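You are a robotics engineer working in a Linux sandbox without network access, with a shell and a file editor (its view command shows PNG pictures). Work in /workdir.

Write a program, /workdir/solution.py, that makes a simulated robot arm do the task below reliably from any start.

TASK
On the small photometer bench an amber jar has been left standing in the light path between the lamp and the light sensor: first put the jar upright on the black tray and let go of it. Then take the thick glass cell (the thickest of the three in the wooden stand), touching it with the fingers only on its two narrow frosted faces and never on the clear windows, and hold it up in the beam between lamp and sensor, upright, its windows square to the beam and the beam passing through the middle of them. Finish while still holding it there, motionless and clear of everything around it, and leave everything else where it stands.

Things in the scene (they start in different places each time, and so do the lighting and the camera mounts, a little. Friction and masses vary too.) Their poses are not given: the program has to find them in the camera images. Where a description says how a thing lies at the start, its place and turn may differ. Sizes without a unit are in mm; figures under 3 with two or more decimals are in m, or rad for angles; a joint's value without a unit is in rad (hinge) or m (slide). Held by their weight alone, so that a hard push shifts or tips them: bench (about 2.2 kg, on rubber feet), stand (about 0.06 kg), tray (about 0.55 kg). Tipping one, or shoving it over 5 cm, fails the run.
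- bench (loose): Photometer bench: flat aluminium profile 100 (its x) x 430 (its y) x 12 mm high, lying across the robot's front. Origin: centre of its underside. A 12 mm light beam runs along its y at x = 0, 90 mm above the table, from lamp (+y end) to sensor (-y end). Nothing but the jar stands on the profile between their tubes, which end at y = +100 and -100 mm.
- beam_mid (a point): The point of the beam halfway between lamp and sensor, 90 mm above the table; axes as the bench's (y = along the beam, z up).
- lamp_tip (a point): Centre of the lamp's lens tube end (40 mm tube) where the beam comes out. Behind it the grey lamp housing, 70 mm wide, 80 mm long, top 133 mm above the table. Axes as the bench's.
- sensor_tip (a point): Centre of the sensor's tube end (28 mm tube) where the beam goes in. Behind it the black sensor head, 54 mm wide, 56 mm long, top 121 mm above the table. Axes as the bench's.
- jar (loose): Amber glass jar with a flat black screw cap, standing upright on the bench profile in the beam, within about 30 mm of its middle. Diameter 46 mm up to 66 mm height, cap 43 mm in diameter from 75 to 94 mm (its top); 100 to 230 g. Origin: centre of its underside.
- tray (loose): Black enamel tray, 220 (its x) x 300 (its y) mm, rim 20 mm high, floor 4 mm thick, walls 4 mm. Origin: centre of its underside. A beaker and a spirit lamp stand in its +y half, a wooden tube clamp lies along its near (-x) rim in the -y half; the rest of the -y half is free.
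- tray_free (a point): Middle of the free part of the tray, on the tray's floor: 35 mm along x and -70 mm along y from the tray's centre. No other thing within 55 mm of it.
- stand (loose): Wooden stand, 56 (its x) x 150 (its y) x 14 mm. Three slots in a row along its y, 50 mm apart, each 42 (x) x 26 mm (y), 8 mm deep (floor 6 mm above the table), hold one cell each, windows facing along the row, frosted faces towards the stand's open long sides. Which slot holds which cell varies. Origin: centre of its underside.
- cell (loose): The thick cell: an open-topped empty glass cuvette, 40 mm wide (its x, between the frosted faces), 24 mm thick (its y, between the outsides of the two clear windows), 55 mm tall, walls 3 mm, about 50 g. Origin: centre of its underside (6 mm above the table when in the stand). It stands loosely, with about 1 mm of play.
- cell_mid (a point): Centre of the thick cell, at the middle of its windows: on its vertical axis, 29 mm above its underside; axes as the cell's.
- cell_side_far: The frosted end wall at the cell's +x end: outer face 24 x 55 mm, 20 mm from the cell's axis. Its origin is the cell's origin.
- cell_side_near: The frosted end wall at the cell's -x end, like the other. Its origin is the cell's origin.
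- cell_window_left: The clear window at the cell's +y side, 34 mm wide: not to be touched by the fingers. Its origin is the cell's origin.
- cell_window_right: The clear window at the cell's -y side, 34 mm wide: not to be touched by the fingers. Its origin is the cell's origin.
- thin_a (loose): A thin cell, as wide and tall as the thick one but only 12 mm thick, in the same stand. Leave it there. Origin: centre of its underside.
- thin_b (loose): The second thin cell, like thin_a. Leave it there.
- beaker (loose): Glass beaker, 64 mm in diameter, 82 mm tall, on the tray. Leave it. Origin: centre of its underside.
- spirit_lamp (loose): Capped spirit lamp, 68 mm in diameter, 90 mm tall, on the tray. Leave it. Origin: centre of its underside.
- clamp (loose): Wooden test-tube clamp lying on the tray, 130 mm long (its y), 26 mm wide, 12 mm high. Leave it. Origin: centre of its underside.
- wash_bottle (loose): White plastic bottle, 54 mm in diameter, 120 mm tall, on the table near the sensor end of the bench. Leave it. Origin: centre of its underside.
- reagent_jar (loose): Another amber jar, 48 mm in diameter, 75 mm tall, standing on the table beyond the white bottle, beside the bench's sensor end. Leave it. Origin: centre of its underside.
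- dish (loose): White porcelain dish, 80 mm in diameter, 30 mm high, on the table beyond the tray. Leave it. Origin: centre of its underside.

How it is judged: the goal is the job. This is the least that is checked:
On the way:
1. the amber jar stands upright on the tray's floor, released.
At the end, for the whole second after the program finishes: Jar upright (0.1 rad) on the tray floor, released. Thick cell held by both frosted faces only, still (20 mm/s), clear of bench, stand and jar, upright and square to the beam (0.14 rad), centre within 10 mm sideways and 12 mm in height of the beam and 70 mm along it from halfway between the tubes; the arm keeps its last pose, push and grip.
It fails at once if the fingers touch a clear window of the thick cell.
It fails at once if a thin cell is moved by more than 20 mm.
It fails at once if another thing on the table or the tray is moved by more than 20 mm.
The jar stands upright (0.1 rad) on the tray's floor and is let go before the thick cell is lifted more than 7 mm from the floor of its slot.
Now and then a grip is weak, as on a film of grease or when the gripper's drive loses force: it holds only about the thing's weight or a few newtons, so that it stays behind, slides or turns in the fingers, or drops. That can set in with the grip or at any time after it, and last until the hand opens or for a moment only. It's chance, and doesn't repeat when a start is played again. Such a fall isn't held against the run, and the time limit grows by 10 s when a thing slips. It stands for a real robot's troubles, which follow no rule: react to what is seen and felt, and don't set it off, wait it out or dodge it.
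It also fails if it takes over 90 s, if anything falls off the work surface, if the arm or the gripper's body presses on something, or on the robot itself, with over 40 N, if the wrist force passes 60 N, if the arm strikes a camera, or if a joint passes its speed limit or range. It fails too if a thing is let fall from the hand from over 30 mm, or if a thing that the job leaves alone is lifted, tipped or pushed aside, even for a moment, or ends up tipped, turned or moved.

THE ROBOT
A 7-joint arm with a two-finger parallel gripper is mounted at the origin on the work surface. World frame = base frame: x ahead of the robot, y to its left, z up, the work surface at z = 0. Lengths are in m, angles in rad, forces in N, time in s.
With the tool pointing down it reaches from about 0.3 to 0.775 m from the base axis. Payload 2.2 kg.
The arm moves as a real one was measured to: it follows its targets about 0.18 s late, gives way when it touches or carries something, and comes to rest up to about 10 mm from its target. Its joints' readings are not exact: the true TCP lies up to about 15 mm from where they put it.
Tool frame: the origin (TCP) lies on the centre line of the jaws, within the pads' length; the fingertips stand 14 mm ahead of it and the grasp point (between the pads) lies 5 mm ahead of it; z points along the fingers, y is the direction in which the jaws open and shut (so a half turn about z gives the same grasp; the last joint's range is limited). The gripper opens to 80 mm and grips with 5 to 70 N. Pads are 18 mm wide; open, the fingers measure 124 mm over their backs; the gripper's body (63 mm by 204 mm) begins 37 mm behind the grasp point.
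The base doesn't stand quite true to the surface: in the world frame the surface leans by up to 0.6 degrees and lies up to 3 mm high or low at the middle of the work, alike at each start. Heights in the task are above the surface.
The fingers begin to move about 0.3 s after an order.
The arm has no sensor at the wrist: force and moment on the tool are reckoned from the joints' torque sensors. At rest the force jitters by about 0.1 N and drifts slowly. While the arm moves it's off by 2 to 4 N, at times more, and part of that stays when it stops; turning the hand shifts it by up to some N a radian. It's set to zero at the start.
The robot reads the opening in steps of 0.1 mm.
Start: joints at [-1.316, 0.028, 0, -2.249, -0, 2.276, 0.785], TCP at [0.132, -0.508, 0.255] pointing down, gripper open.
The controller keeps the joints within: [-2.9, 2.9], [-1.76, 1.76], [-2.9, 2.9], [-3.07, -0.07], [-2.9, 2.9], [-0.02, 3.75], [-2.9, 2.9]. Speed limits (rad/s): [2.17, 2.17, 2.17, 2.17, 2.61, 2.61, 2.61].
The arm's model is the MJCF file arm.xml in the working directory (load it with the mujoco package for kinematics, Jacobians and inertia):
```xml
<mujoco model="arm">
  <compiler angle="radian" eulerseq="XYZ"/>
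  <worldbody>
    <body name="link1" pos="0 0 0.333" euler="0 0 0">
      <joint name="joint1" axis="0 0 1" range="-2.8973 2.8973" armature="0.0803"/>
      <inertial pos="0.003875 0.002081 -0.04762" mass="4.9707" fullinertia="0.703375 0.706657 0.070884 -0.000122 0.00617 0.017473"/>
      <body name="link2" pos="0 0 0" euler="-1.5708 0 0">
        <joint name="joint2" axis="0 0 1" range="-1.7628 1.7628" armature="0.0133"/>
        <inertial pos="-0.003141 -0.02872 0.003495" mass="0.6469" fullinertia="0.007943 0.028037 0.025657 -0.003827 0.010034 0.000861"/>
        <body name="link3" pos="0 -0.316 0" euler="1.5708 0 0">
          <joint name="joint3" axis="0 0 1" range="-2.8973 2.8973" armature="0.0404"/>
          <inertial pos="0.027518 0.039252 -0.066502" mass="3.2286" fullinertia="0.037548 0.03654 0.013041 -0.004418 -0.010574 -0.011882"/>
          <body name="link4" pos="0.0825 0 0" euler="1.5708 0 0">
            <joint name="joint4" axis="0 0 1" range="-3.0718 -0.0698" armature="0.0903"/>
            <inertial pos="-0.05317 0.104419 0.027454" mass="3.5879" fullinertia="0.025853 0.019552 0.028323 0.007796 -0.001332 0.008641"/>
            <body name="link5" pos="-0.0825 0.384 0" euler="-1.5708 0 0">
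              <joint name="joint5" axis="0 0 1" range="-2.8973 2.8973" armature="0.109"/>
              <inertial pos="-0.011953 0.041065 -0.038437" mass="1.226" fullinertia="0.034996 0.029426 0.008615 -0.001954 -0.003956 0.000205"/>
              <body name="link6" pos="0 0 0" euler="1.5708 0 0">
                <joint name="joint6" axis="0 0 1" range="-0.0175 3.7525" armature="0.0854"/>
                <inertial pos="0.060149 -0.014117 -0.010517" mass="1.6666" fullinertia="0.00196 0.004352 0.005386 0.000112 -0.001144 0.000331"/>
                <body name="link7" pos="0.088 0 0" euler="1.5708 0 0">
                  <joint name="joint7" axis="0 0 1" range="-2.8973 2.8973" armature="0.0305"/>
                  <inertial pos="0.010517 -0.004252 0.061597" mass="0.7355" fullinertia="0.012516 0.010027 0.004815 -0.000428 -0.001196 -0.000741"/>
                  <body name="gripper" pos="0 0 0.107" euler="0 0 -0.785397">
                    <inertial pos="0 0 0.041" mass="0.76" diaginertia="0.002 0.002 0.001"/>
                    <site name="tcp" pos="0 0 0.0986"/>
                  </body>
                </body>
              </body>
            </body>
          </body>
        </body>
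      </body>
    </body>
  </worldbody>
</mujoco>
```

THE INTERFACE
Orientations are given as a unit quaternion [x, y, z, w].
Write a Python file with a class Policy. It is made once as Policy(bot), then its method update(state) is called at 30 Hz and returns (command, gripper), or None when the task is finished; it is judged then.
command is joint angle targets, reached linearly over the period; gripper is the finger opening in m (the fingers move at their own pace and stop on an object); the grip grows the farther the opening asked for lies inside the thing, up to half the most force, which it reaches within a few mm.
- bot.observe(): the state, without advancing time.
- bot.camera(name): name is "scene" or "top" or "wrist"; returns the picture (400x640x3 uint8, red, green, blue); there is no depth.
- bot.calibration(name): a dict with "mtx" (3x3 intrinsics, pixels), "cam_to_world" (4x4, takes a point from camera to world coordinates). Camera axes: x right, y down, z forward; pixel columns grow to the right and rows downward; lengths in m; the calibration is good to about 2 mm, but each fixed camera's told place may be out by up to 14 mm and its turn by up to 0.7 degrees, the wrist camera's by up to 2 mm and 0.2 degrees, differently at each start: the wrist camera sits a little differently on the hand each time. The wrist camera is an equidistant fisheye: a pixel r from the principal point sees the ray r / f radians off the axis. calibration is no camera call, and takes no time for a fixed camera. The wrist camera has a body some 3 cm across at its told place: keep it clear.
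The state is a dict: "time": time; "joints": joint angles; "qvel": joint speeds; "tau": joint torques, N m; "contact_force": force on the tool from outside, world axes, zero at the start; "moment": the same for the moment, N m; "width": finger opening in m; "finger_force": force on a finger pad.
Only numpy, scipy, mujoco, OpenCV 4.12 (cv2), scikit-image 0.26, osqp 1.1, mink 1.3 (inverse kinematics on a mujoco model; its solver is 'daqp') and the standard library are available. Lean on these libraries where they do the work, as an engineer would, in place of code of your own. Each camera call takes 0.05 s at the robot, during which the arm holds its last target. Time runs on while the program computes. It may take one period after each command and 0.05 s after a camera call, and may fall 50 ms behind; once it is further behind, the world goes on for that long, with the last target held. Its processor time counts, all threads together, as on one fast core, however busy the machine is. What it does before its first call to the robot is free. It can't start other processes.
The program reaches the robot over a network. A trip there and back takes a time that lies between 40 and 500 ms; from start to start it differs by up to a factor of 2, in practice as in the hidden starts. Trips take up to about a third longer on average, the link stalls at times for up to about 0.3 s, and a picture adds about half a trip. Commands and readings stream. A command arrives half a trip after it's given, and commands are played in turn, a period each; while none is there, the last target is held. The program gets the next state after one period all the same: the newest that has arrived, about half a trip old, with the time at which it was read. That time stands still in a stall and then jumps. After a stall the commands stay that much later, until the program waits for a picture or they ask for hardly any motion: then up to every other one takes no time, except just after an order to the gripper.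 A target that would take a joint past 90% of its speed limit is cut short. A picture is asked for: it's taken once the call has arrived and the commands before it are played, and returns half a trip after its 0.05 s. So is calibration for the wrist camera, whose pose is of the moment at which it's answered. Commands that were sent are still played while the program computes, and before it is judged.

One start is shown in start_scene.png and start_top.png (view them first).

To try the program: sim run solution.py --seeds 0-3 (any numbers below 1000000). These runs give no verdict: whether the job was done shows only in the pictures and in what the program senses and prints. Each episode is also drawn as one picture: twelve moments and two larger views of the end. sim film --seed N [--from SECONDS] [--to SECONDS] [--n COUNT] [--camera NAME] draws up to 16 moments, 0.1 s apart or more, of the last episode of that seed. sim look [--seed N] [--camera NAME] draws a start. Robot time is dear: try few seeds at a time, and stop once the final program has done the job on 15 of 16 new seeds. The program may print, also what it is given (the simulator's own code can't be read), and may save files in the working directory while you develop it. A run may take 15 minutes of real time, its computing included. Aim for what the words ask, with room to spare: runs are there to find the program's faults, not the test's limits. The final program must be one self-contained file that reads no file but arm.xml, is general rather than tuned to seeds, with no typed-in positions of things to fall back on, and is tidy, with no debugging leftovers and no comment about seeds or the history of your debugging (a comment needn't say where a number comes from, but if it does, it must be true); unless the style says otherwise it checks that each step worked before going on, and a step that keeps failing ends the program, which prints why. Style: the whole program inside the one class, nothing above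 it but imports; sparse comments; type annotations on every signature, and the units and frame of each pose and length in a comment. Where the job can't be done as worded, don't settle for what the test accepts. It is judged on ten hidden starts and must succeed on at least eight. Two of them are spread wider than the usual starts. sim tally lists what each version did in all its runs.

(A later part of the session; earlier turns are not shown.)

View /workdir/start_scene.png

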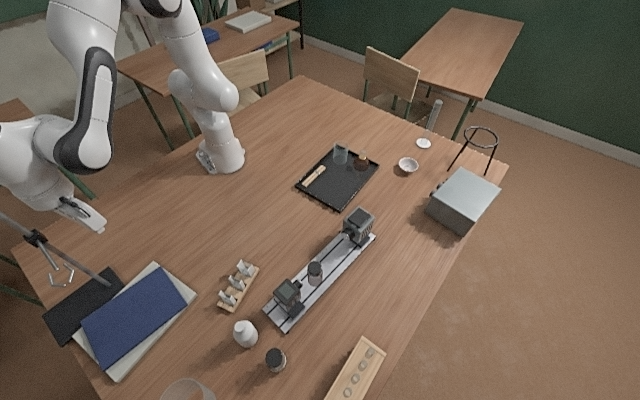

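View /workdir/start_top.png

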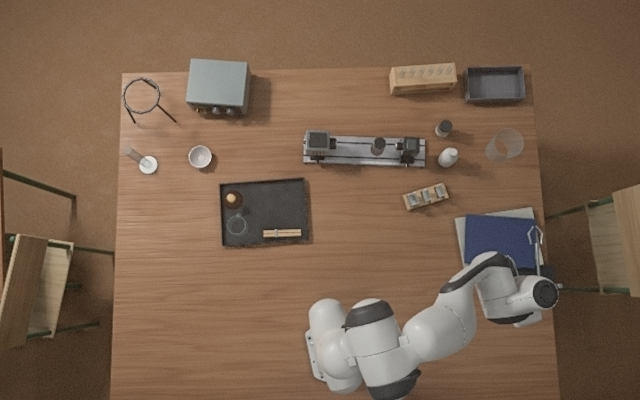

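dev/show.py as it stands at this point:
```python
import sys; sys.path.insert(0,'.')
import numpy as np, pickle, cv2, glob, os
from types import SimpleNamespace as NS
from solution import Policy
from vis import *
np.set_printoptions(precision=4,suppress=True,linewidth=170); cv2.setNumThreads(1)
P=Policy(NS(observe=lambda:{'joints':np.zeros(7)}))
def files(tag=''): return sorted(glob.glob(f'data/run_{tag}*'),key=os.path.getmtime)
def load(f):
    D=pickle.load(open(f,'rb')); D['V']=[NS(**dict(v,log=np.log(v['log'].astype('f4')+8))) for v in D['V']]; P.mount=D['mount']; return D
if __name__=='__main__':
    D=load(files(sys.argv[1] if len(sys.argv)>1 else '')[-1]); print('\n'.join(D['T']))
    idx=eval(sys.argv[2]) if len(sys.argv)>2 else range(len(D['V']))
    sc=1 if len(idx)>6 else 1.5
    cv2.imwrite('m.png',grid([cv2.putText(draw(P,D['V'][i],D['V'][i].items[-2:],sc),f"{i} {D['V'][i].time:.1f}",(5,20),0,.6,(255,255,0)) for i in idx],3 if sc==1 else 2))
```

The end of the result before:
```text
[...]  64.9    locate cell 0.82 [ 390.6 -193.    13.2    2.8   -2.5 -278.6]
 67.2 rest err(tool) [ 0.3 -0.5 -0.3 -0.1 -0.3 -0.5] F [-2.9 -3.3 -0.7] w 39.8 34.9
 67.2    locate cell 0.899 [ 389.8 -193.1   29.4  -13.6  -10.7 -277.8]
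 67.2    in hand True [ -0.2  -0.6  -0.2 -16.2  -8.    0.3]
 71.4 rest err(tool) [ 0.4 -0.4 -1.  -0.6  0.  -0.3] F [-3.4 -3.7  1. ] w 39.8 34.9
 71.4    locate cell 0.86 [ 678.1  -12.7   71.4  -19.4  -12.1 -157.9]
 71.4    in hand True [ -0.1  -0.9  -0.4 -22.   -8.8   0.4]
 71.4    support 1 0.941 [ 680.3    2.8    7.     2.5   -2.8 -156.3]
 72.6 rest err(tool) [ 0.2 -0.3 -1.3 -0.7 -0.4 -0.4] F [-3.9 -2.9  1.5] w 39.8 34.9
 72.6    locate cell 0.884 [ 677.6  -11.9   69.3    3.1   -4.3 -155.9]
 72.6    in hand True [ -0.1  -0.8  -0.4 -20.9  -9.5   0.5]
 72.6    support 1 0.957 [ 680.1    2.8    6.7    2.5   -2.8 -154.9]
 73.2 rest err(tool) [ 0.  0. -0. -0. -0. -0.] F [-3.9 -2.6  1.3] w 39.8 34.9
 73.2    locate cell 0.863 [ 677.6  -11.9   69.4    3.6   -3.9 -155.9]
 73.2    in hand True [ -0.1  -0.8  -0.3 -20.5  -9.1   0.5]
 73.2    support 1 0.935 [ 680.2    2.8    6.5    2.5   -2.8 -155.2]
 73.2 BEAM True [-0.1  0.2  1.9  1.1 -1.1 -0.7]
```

```bash
cd /workdir; python dev/show.py 425_334 "[11,12,13,15,17,18,19,21,23]" > /dev/null; sim film --seed 15 --from 29 --to 52 --n 12 --camera scene
```

View /workdir/m.png

View /workdir/pics/part_3_15.png

```text
picture: /workdir/pics/part_3_15.png
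```

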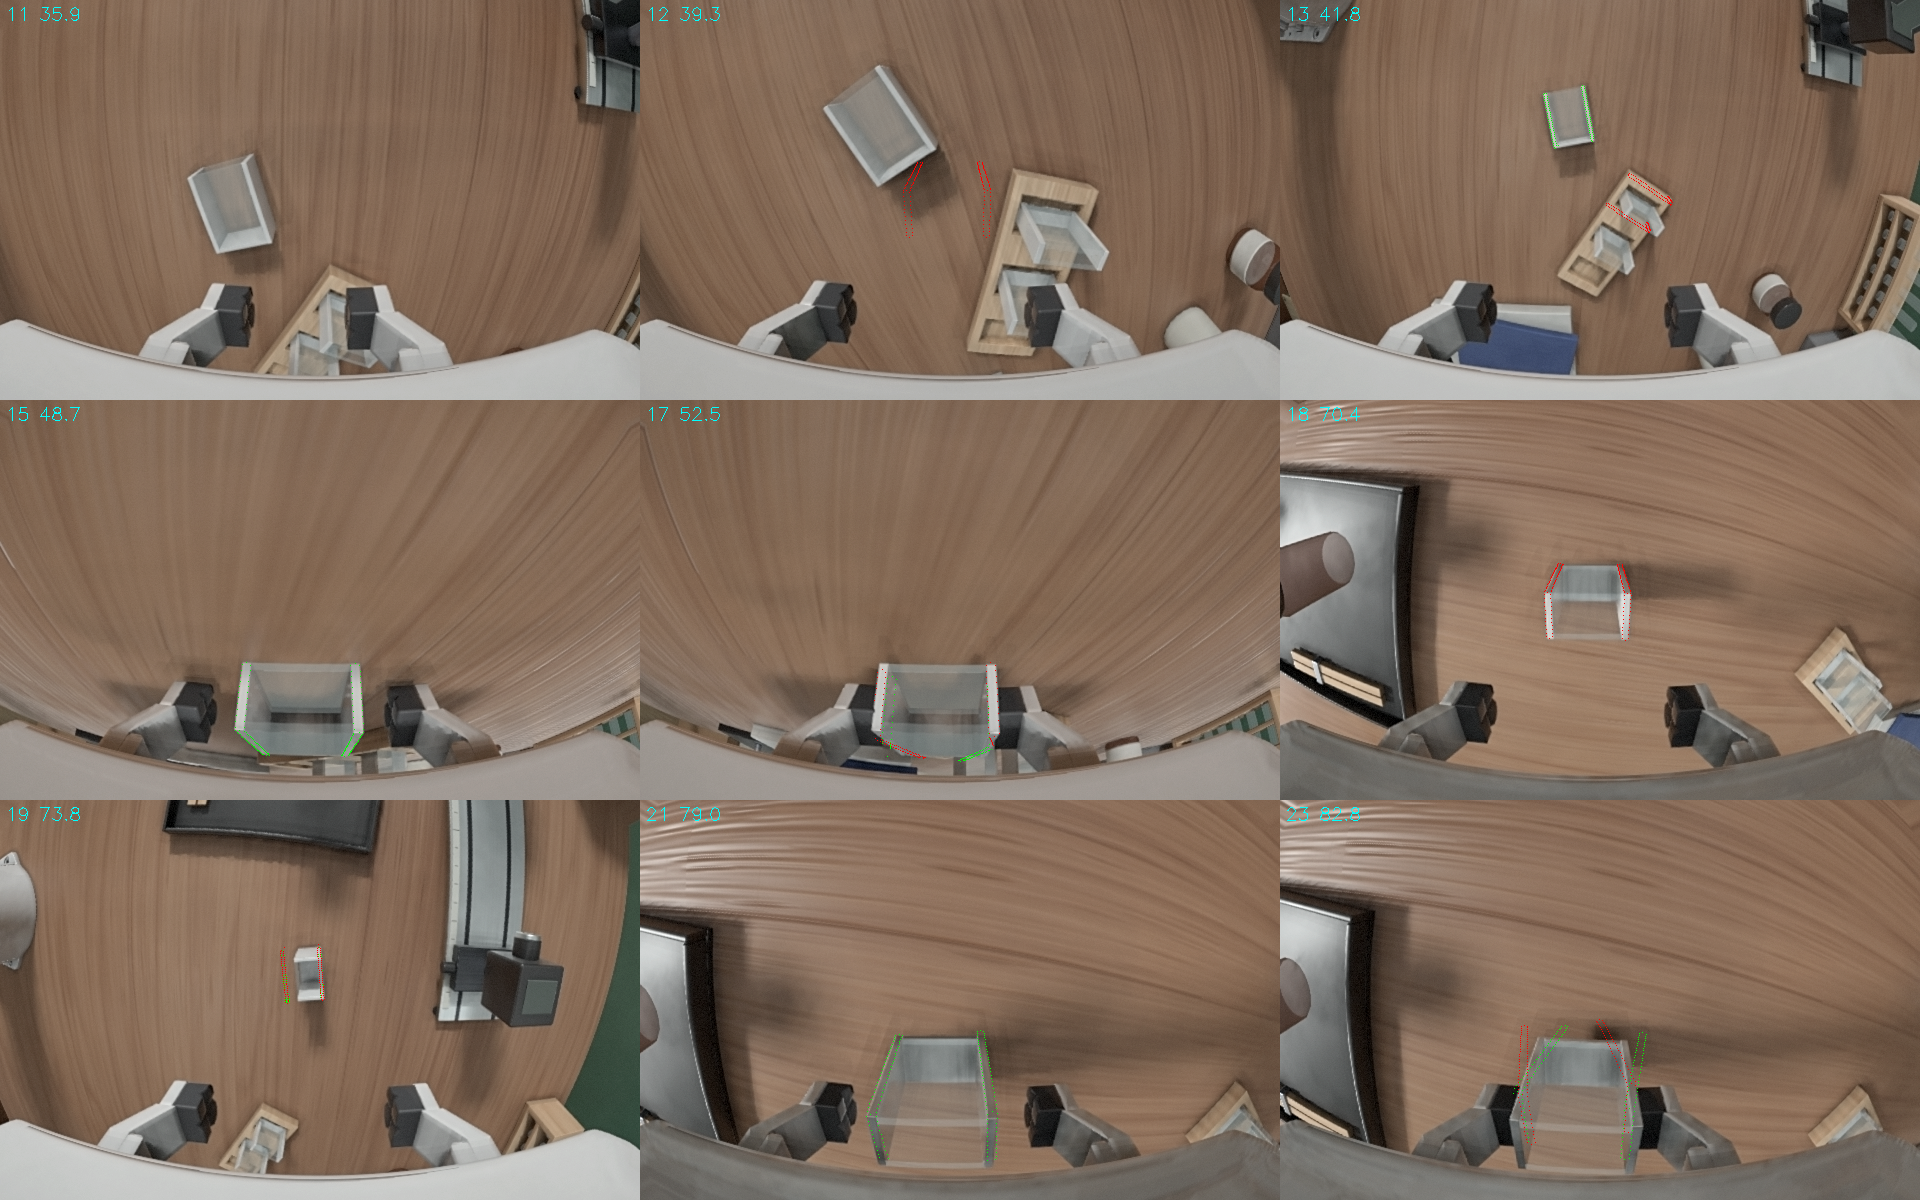

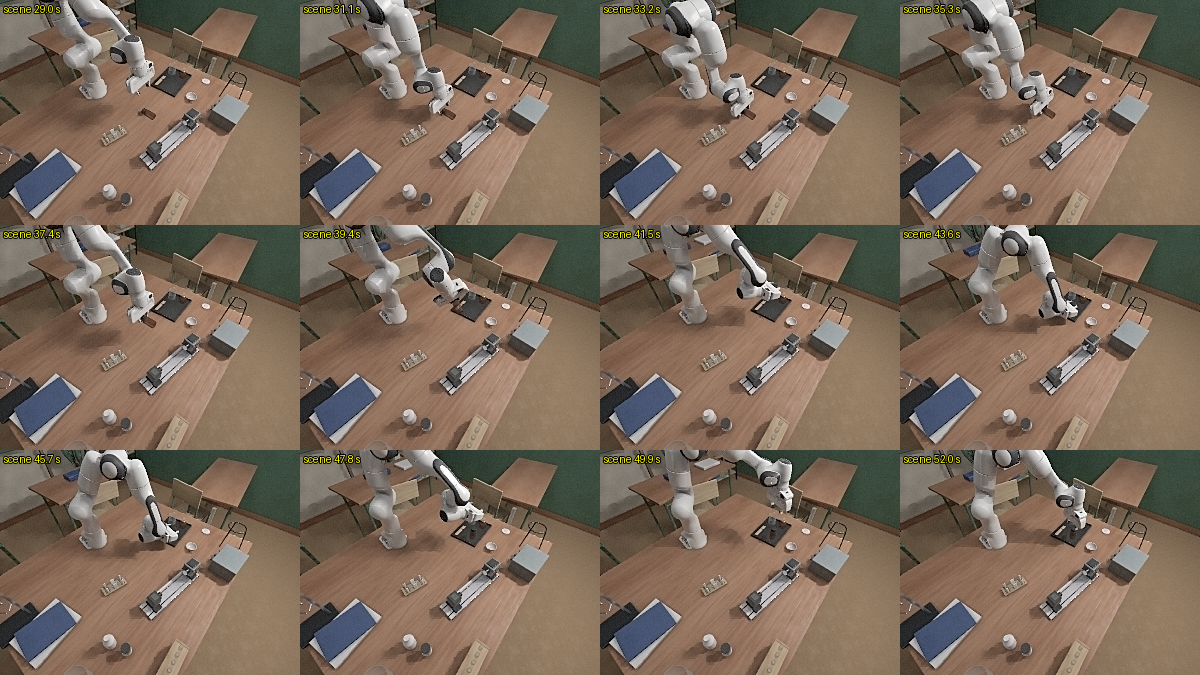

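```bash
cd /workdir; cat > dev/a15.py <<'E'
from show import *
import re
from scipy.spatial.transform import Rotation as R
def s(T): return (np.r_[T[:3,3],R.from_matrix(T[:3,:3]).as_euler('xyz')]*1000).round(1)
Ms=P.cell.models+[[(c,(-1.5,0,2)) for c,_ in P.cell.models[1]],[(c,(-2,0,2)) for c,_ in P.cell.bulk]]
for f in files()[-22:]:
    D=load(f); L=D['L']; qv=np.array([abs(l[0]['qvel'])/([2.17]*4+[2.61]*3) for l in L]); k=np.unravel_index(qv.argmax(),qv.shape)
    if qv.max()>.55: print(f,'speed',qv.max().round(2),k[1],L[k[0]][0]['time'])
    for k,v in enumerate(D['V']):
        if v.items and len(v.items[0][0])==4 and v.items[0][1][2,2]>.99:
            g=v.items[0][1]
            if P.support(v,Ms[0],g)>.72 and k%5: continue
            o=[]
            for M in Ms:
                p=P.fit(v,M,g,P.UPRIGHT if v.width>.05 else P.IN_HAND,(4,3,2)); e=s(np.linalg.solve(g,p)); o.append(f'{e[0]:5.1f}{e[1]:5.1f}{e[2]:5.1f}{e[5]:4.0f} {P.support(v,M,p):5.2f}')
            print(f[9:16],f'{k:2d}','H' if v.width<.05 else ' ',' | '.join(o))
cal=D['top']; B=[]; ims=[]
for i in sorted(int(re.findall(r'\d+',f)[0]) for f in glob.glob('pics/look_*')):
    if i in (7,8,9): continue
    im=cv2.imread(f'pics/look_{i}.png'); v=NS(**dict(cal.__dict__,log=np.log(im[...,::-1].astype('f4')+8))); r=P.find_layout(v); B.append([*r['bottle'][:2,3],*r['stand'][:2,3]])
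    u=P.project(v,r['bottle'][:3,3]+(0,0,.07)).astype(int); ims.append(im[u[1]-25:u[1]+25,u[0]-25:u[0]+25])
print(np.min(B,0),np.max(B,0)); cv2.imwrite('m.png',grid(ims,22))
E
python dev/a15.py
```

View /workdir/m.png

```text
data/run_515_309_18462.pk speed 0.84 4 43.175
480_129  8     0.1  0.0 -0.1   5  0.71 |   0.0  0.0 -0.1  -1  0.71 |   0.0  0.1  0.2  -1  0.69 |   0.0  0.4  0.5   3  0.77
480_129  9 H  -0.0 -0.2 -1.0   0  0.63 |   0.0  0.1 -0.0   0  0.71 |   0.1  0.4  0.0   1  0.74 |   0.0  0.7  0.2   0  0.83
480_129 10 H  -0.0  0.0 -0.1   0  0.88 |   0.1  0.1  0.2  -0  0.76 |   0.1  0.1  0.1  -0  0.62 |   0.0 -0.5  0.1  -0 -0.16
480_299 10 H  -0.0 -0.0  0.0  -0  0.86 |  -0.1  0.0  0.6  -2  0.46 |  -0.1  0.1  0.6  -1  0.31 |   1.2  2.6  0.0   0  0.04
380_219 10 H  -0.0 -0.0 -0.0   0  0.89 |   0.1  0.0  0.4  -0  0.57 |   0.0  0.1  0.3  -1  0.43 |   0.6  1.0  0.3  -0 -0.05
470_334 10    -0.0  0.0 -0.1   0  0.87 |   0.1  0.6  0.7   7  0.52 |   0.0  0.7  1.1   3  0.58 |  -0.0 -0.0  2.3  -8  0.99
470_334 15 H  -0.0  0.1  0.0  -0  0.92 |   0.0  0.0  0.2  -1  0.40 |   0.0  0.1  0.5  -0  0.31 |   0.9  1.3  0.0  -0 -0.02
395_314 14     0.0  0.0 -0.0   1  0.67 |  -0.1  0.1  0.0 -28  0.53 |  -0.1  0.2  0.3 -26  0.56 |   0.1  0.7  0.7  -3  0.71
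395_314 15 H  -0.0 -0.0  0.1  -0  0.86 |  -0.1  0.1  0.9  -3  0.61 |  -0.1  0.2  0.4  -3  0.62 |   0.1  0.5  1.4  -0  0.79
395_314 16 H  -0.0 -0.1 -0.6   0  0.70 |  -0.0 -0.3  1.1  -1  0.71 |  -0.1  0.1 -0.4  -2  0.51 |  -0.6 -1.1  0.5   0  0.05
395_314 17 H  -0.0 -0.0  0.2  -0  0.71 |  -0.1 -0.2  1.1  -2  0.75 |  -0.1 -0.1 -0.1  -2  0.55 |   0.1 -1.0  0.7  -0 -0.06
395_314 18 H  -0.1 -0.2 -0.0  -0  0.71 |  -0.1 -0.2  0.9  -2  0.76 |  -0.1 -0.0  0.1  -2  0.55 |   0.0 -1.3  0.4   0 -0.06
485_214 15 H  -0.0 -0.1  0.0   0  0.85 |  -0.1 -0.0  0.5  -2  0.49 |  -0.1  0.2  0.5  -2  0.39 |   0.5  2.9 -0.1  -0  0.04
480_284 16     0.2  0.4  1.1  -3  0.32 |  -1.0 -0.3  0.2   4  0.12 |  -0.9 -0.2  0.2   5  0.09 |  -1.3 -0.6  0.4   1  0.02
480_284 17     0.3  0.8 -4.9 -22  0.48 |   0.8  1.9  2.0  13  0.40 |   0.8  1.9  1.1   5  0.45 |  -0.2 -0.4 -2.4  18  0.61
480_284 18     0.1 -0.1  0.9  16  0.29 |   0.1  0.3  1.2   8  0.33 |   0.1  0.4  1.0  11  0.34 |   0.3  0.5  1.5  28  0.64
480_284 19    -0.1 -0.5 -0.1   2  0.28 |   0.1  0.2  0.3   7  0.36 |   0.2  0.5  0.6  21  0.34 |   0.2  0.5  0.5  24  0.64
480_284 21     0.2  0.1 -3.9  -3  0.55 |   1.0  1.4  1.7  25  0.47 |   1.0  1.6  1.9  22  0.54 |   0.3  0.9 -2.0   6  0.68
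480_284 22    -0.2 -0.6  1.7  -4  0.44 |   0.9  2.3 -1.4   1  0.34 |   0.9  2.3 -1.6   4  0.43 |   0.2  0.6 -3.7  29  0.62
480_284 23    -0.2 -0.6 -0.8   5  0.24 |  -0.2 -0.3 -1.5  23  0.19 |  -0.2 -0.3 -1.1  13  0.23 |  -0.1 -0.0 -2.7  51  0.53
395_259 15 H  -0.0  0.0  0.1  -0  0.91 |  -0.0  0.1  0.5  -1  0.40 |  -0.0  0.4  0.5  -1  0.45 |   0.1  0.4  0.3   0  0.78
480_284 10 H  -0.0 -0.0 -0.0  -0  0.91 |   0.0  0.2  0.8  -1  0.47 |   0.0  0.3  0.9  -1  0.53 |   0.1  0.6  1.4  -0  0.83
480_284 12    -0.0  1.5 -0.3 -19  0.18 |  -0.0 -0.1 -0.1  -1  0.42 |   0.0  1.5 -0.0 -12  0.23 |   0.0  1.8 -0.0 -21  0.32
425_334 10 H  -0.0 -0.0  0.1  -0  0.78 |  -0.0  0.1  0.2  -2  0.65 |  -0.1  0.3 -0.1  -2  0.67 |   0.1  0.5  0.4  -0  0.73
425_334 12    -0.1  0.3 -0.6  -6  0.42 |   0.0  1.1 -0.2 -13  0.54 |   0.1  1.8  0.1  -7  0.59 |   0.0  0.9  0.4  -9  0.57
425_334 10 H  -0.0  0.0  0.1  -0  0.77 |  -0.0  0.1  0.5  -2  0.67 |  -0.1  0.2  0.0  -2  0.69 |   0.1  0.5  0.4  -0  0.74
425_334 12    -0.1 -0.5 -0.5   9  0.46 |   0.1  0.1 -0.2 -15  0.61 |  -0.0  1.2 -0.1 -11  0.47 |  -0.0  3.3  0.5   5  0.34
425_334 13     0.1  1.0 -3.8   1  0.57 |  -0.0  0.3 -0.6  -4  0.76 |   0.0  0.9 -1.0  -6  0.69 |   0.2  0.2  1.0  -0  0.88
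425_334 14     0.1 -0.2 -1.4  -6  0.31 |   0.1  0.2 -0.5   3  0.32 |   0.2  0.2 -0.8   1  0.32 |   0.2  0.4  0.8  -2  0.53
420_254  8    -0.1 -0.2 -1.7  -1  0.67 |  -0.0  0.1 -0.6   2  0.69 |   0.0  0.4 -0.3   8  0.73 |   0.3 -0.6  2.8   4  0.86
420_254  9    -0.0 -0.2 -0.2  -4  0.68 |   0.0  0.0  0.0   0  0.74 |   0.0  0.2  0.1   2  0.70 |   0.0  0.5  0.4  -3  0.75
420_254 10 H  -0.0 -0.1 -0.0   0  0.72 |   0.1  0.1  0.7   2  0.60 |   0.1  0.3  0.5   2  0.58 |   0.0  0.5  1.4   0  0.91
420_254 12    -0.1  4.1 -0.6  -3  0.39 |   0.0  4.1 -0.7 -15  0.30 |   0.0  4.0 -0.5 -14  0.30 |   0.1  3.3 -0.4  -3  0.25
data/run_425_334_19759.pk speed 0.56 4 66.725
425_334 10 H  -0.0 -0.0 -0.0  -0  0.78 |  -0.0  0.1  0.1  -2  0.64 |  -0.1  0.2 -0.1  -2  0.67 |   0.1  0.5  0.4  -0  0.73
425_334 12    -0.5 -0.3 -1.0   4  0.15 |  -0.1  0.2  0.3   5  0.16 |   0.0 -0.0  0.2   5  0.15 |   0.0  0.0  0.0  -1  0.05
425_334 18    -0.0 -0.1 -0.6   7  0.17 |  -0.0  0.0 -0.1  -3  0.70 |  -0.0 -0.0  0.3  -4  0.76 |   0.1 -0.0  0.6   5  0.98
425_334 19    -0.1  0.4 -0.4   0  0.35 |  -0.1  0.1  0.4  -4  0.90 |  -0.3  0.1  1.0  -3  0.85 |  -0.5  0.5  1.9   1  1.00
425_334 20    -0.1 -0.2 -0.9   4  0.31 |  -0.0 -0.1 -0.2  -1  0.72 |   0.0 -0.1  0.1  -2  0.76 |   0.0 -0.3  0.4   1  0.99
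425_334 21    -0.3 -0.5  0.1  10  0.16 |   0.3  0.5  0.4  45  0.41 |  -0.0  0.1 -0.1  17  0.62 |  -0.4 -0.8  0.2 -27  0.96
425_334 22    -0.3 -0.8  0.1   1  0.28 |  -0.0 -0.0 -0.3  -2  0.42 |  -0.0  0.0  0.3  -1  0.56 |  -0.1 -0.5  1.3 -11  0.95
425_334 23 H  -0.2 -0.4  0.3  -0  0.43 |   0.0  0.1  0.9   0  0.51 |  -0.1  0.0  0.6   0  0.54 |  -0.1 -0.2  2.1  -1  0.81
425_334 25 H  -0.0 -0.1  0.2  -1  0.88 |  -0.1  0.0  1.3  -0  0.49 |   0.0  0.1  0.5   0  0.36 |   0.5  3.2 -0.0   0  0.04
420_254  8    -0.0  0.0 -0.2  -1  0.67 |   0.0  0.3  0.3   3  0.68 |   0.1  0.5  0.7  10  0.72 |   0.1 -0.8  2.8  -6  0.85
420_254  9     0.0 -0.1 -0.1   2  0.68 |   0.0  0.0 -0.0   0  0.72 |   0.0  0.2  0.2   4  0.69 |   0.0  0.5  0.5  -2  0.76
420_254 10 H  -0.0 -0.2  0.2   0  0.59 |   0.0 -0.2  2.3   1  0.61 |   0.0 -0.1  0.6   1  0.57 |  -0.0 -0.1  2.4   0  0.88
420_254 11     0.0  0.0 -0.2   2  0.70 |   0.1  0.2  0.3   4  0.73 |   0.1  0.4  0.8   8  0.76 |  -0.0  0.3  0.6   1  0.93
420_254 12    -0.1 -0.2 -0.4  -2  0.69 |  -0.0  0.1  0.1   2  0.71 |   0.0  0.2  0.3   6  0.73 |   0.0 -0.5  2.1   5  0.87
420_254 13     0.0 -0.1 -0.1  -2  0.67 |   0.0  0.1 -0.1   0  0.72 |   0.0  0.3  0.2   3  0.68 |   0.0  0.4  0.5  -2  0.75
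420_254 15 H  -0.4  1.1  1.2   0  0.02 |  -0.0  0.2  0.4  -1  0.48 |  -0.1  0.2  0.0  -1  0.26 |  -0.0  0.7  0.4  -0 -0.13
420_254 16 H  -0.3  1.1  1.3   0 -0.06 |   0.0  0.1  0.5  -1  0.52 |  -0.1  0.0  0.0  -1  0.27 |   0.1  0.6  0.4  -0 -0.19
420_254 17 H  -0.3  0.8  0.7   0 -0.07 |   0.0  0.1  0.5  -1  0.53 |  -0.1  0.1  0.0  -1  0.28 |   0.1  0.1  0.5   0 -0.19
data/run_385_184_19875.pk speed 0.65 6 27.2667
385_184 15 H  -0.0 -0.1 -0.0   0  0.80 |   0.1  0.2  0.7   0  0.58 |   0.1  0.2  0.7   0  0.53 |   0.0 -0.3  5.3  -0  0.81
385_184 20 H   0.0 -0.0  0.0   0  0.88 |   0.2  0.2  0.7   0  0.66 |   0.2  0.2  0.8   0  0.48 |   0.0  1.1 -0.1  -0  0.03
[ 0.44  -0.455  0.325 -0.39 ] [ 0.675 -0.235  0.56  -0.03 ]
```

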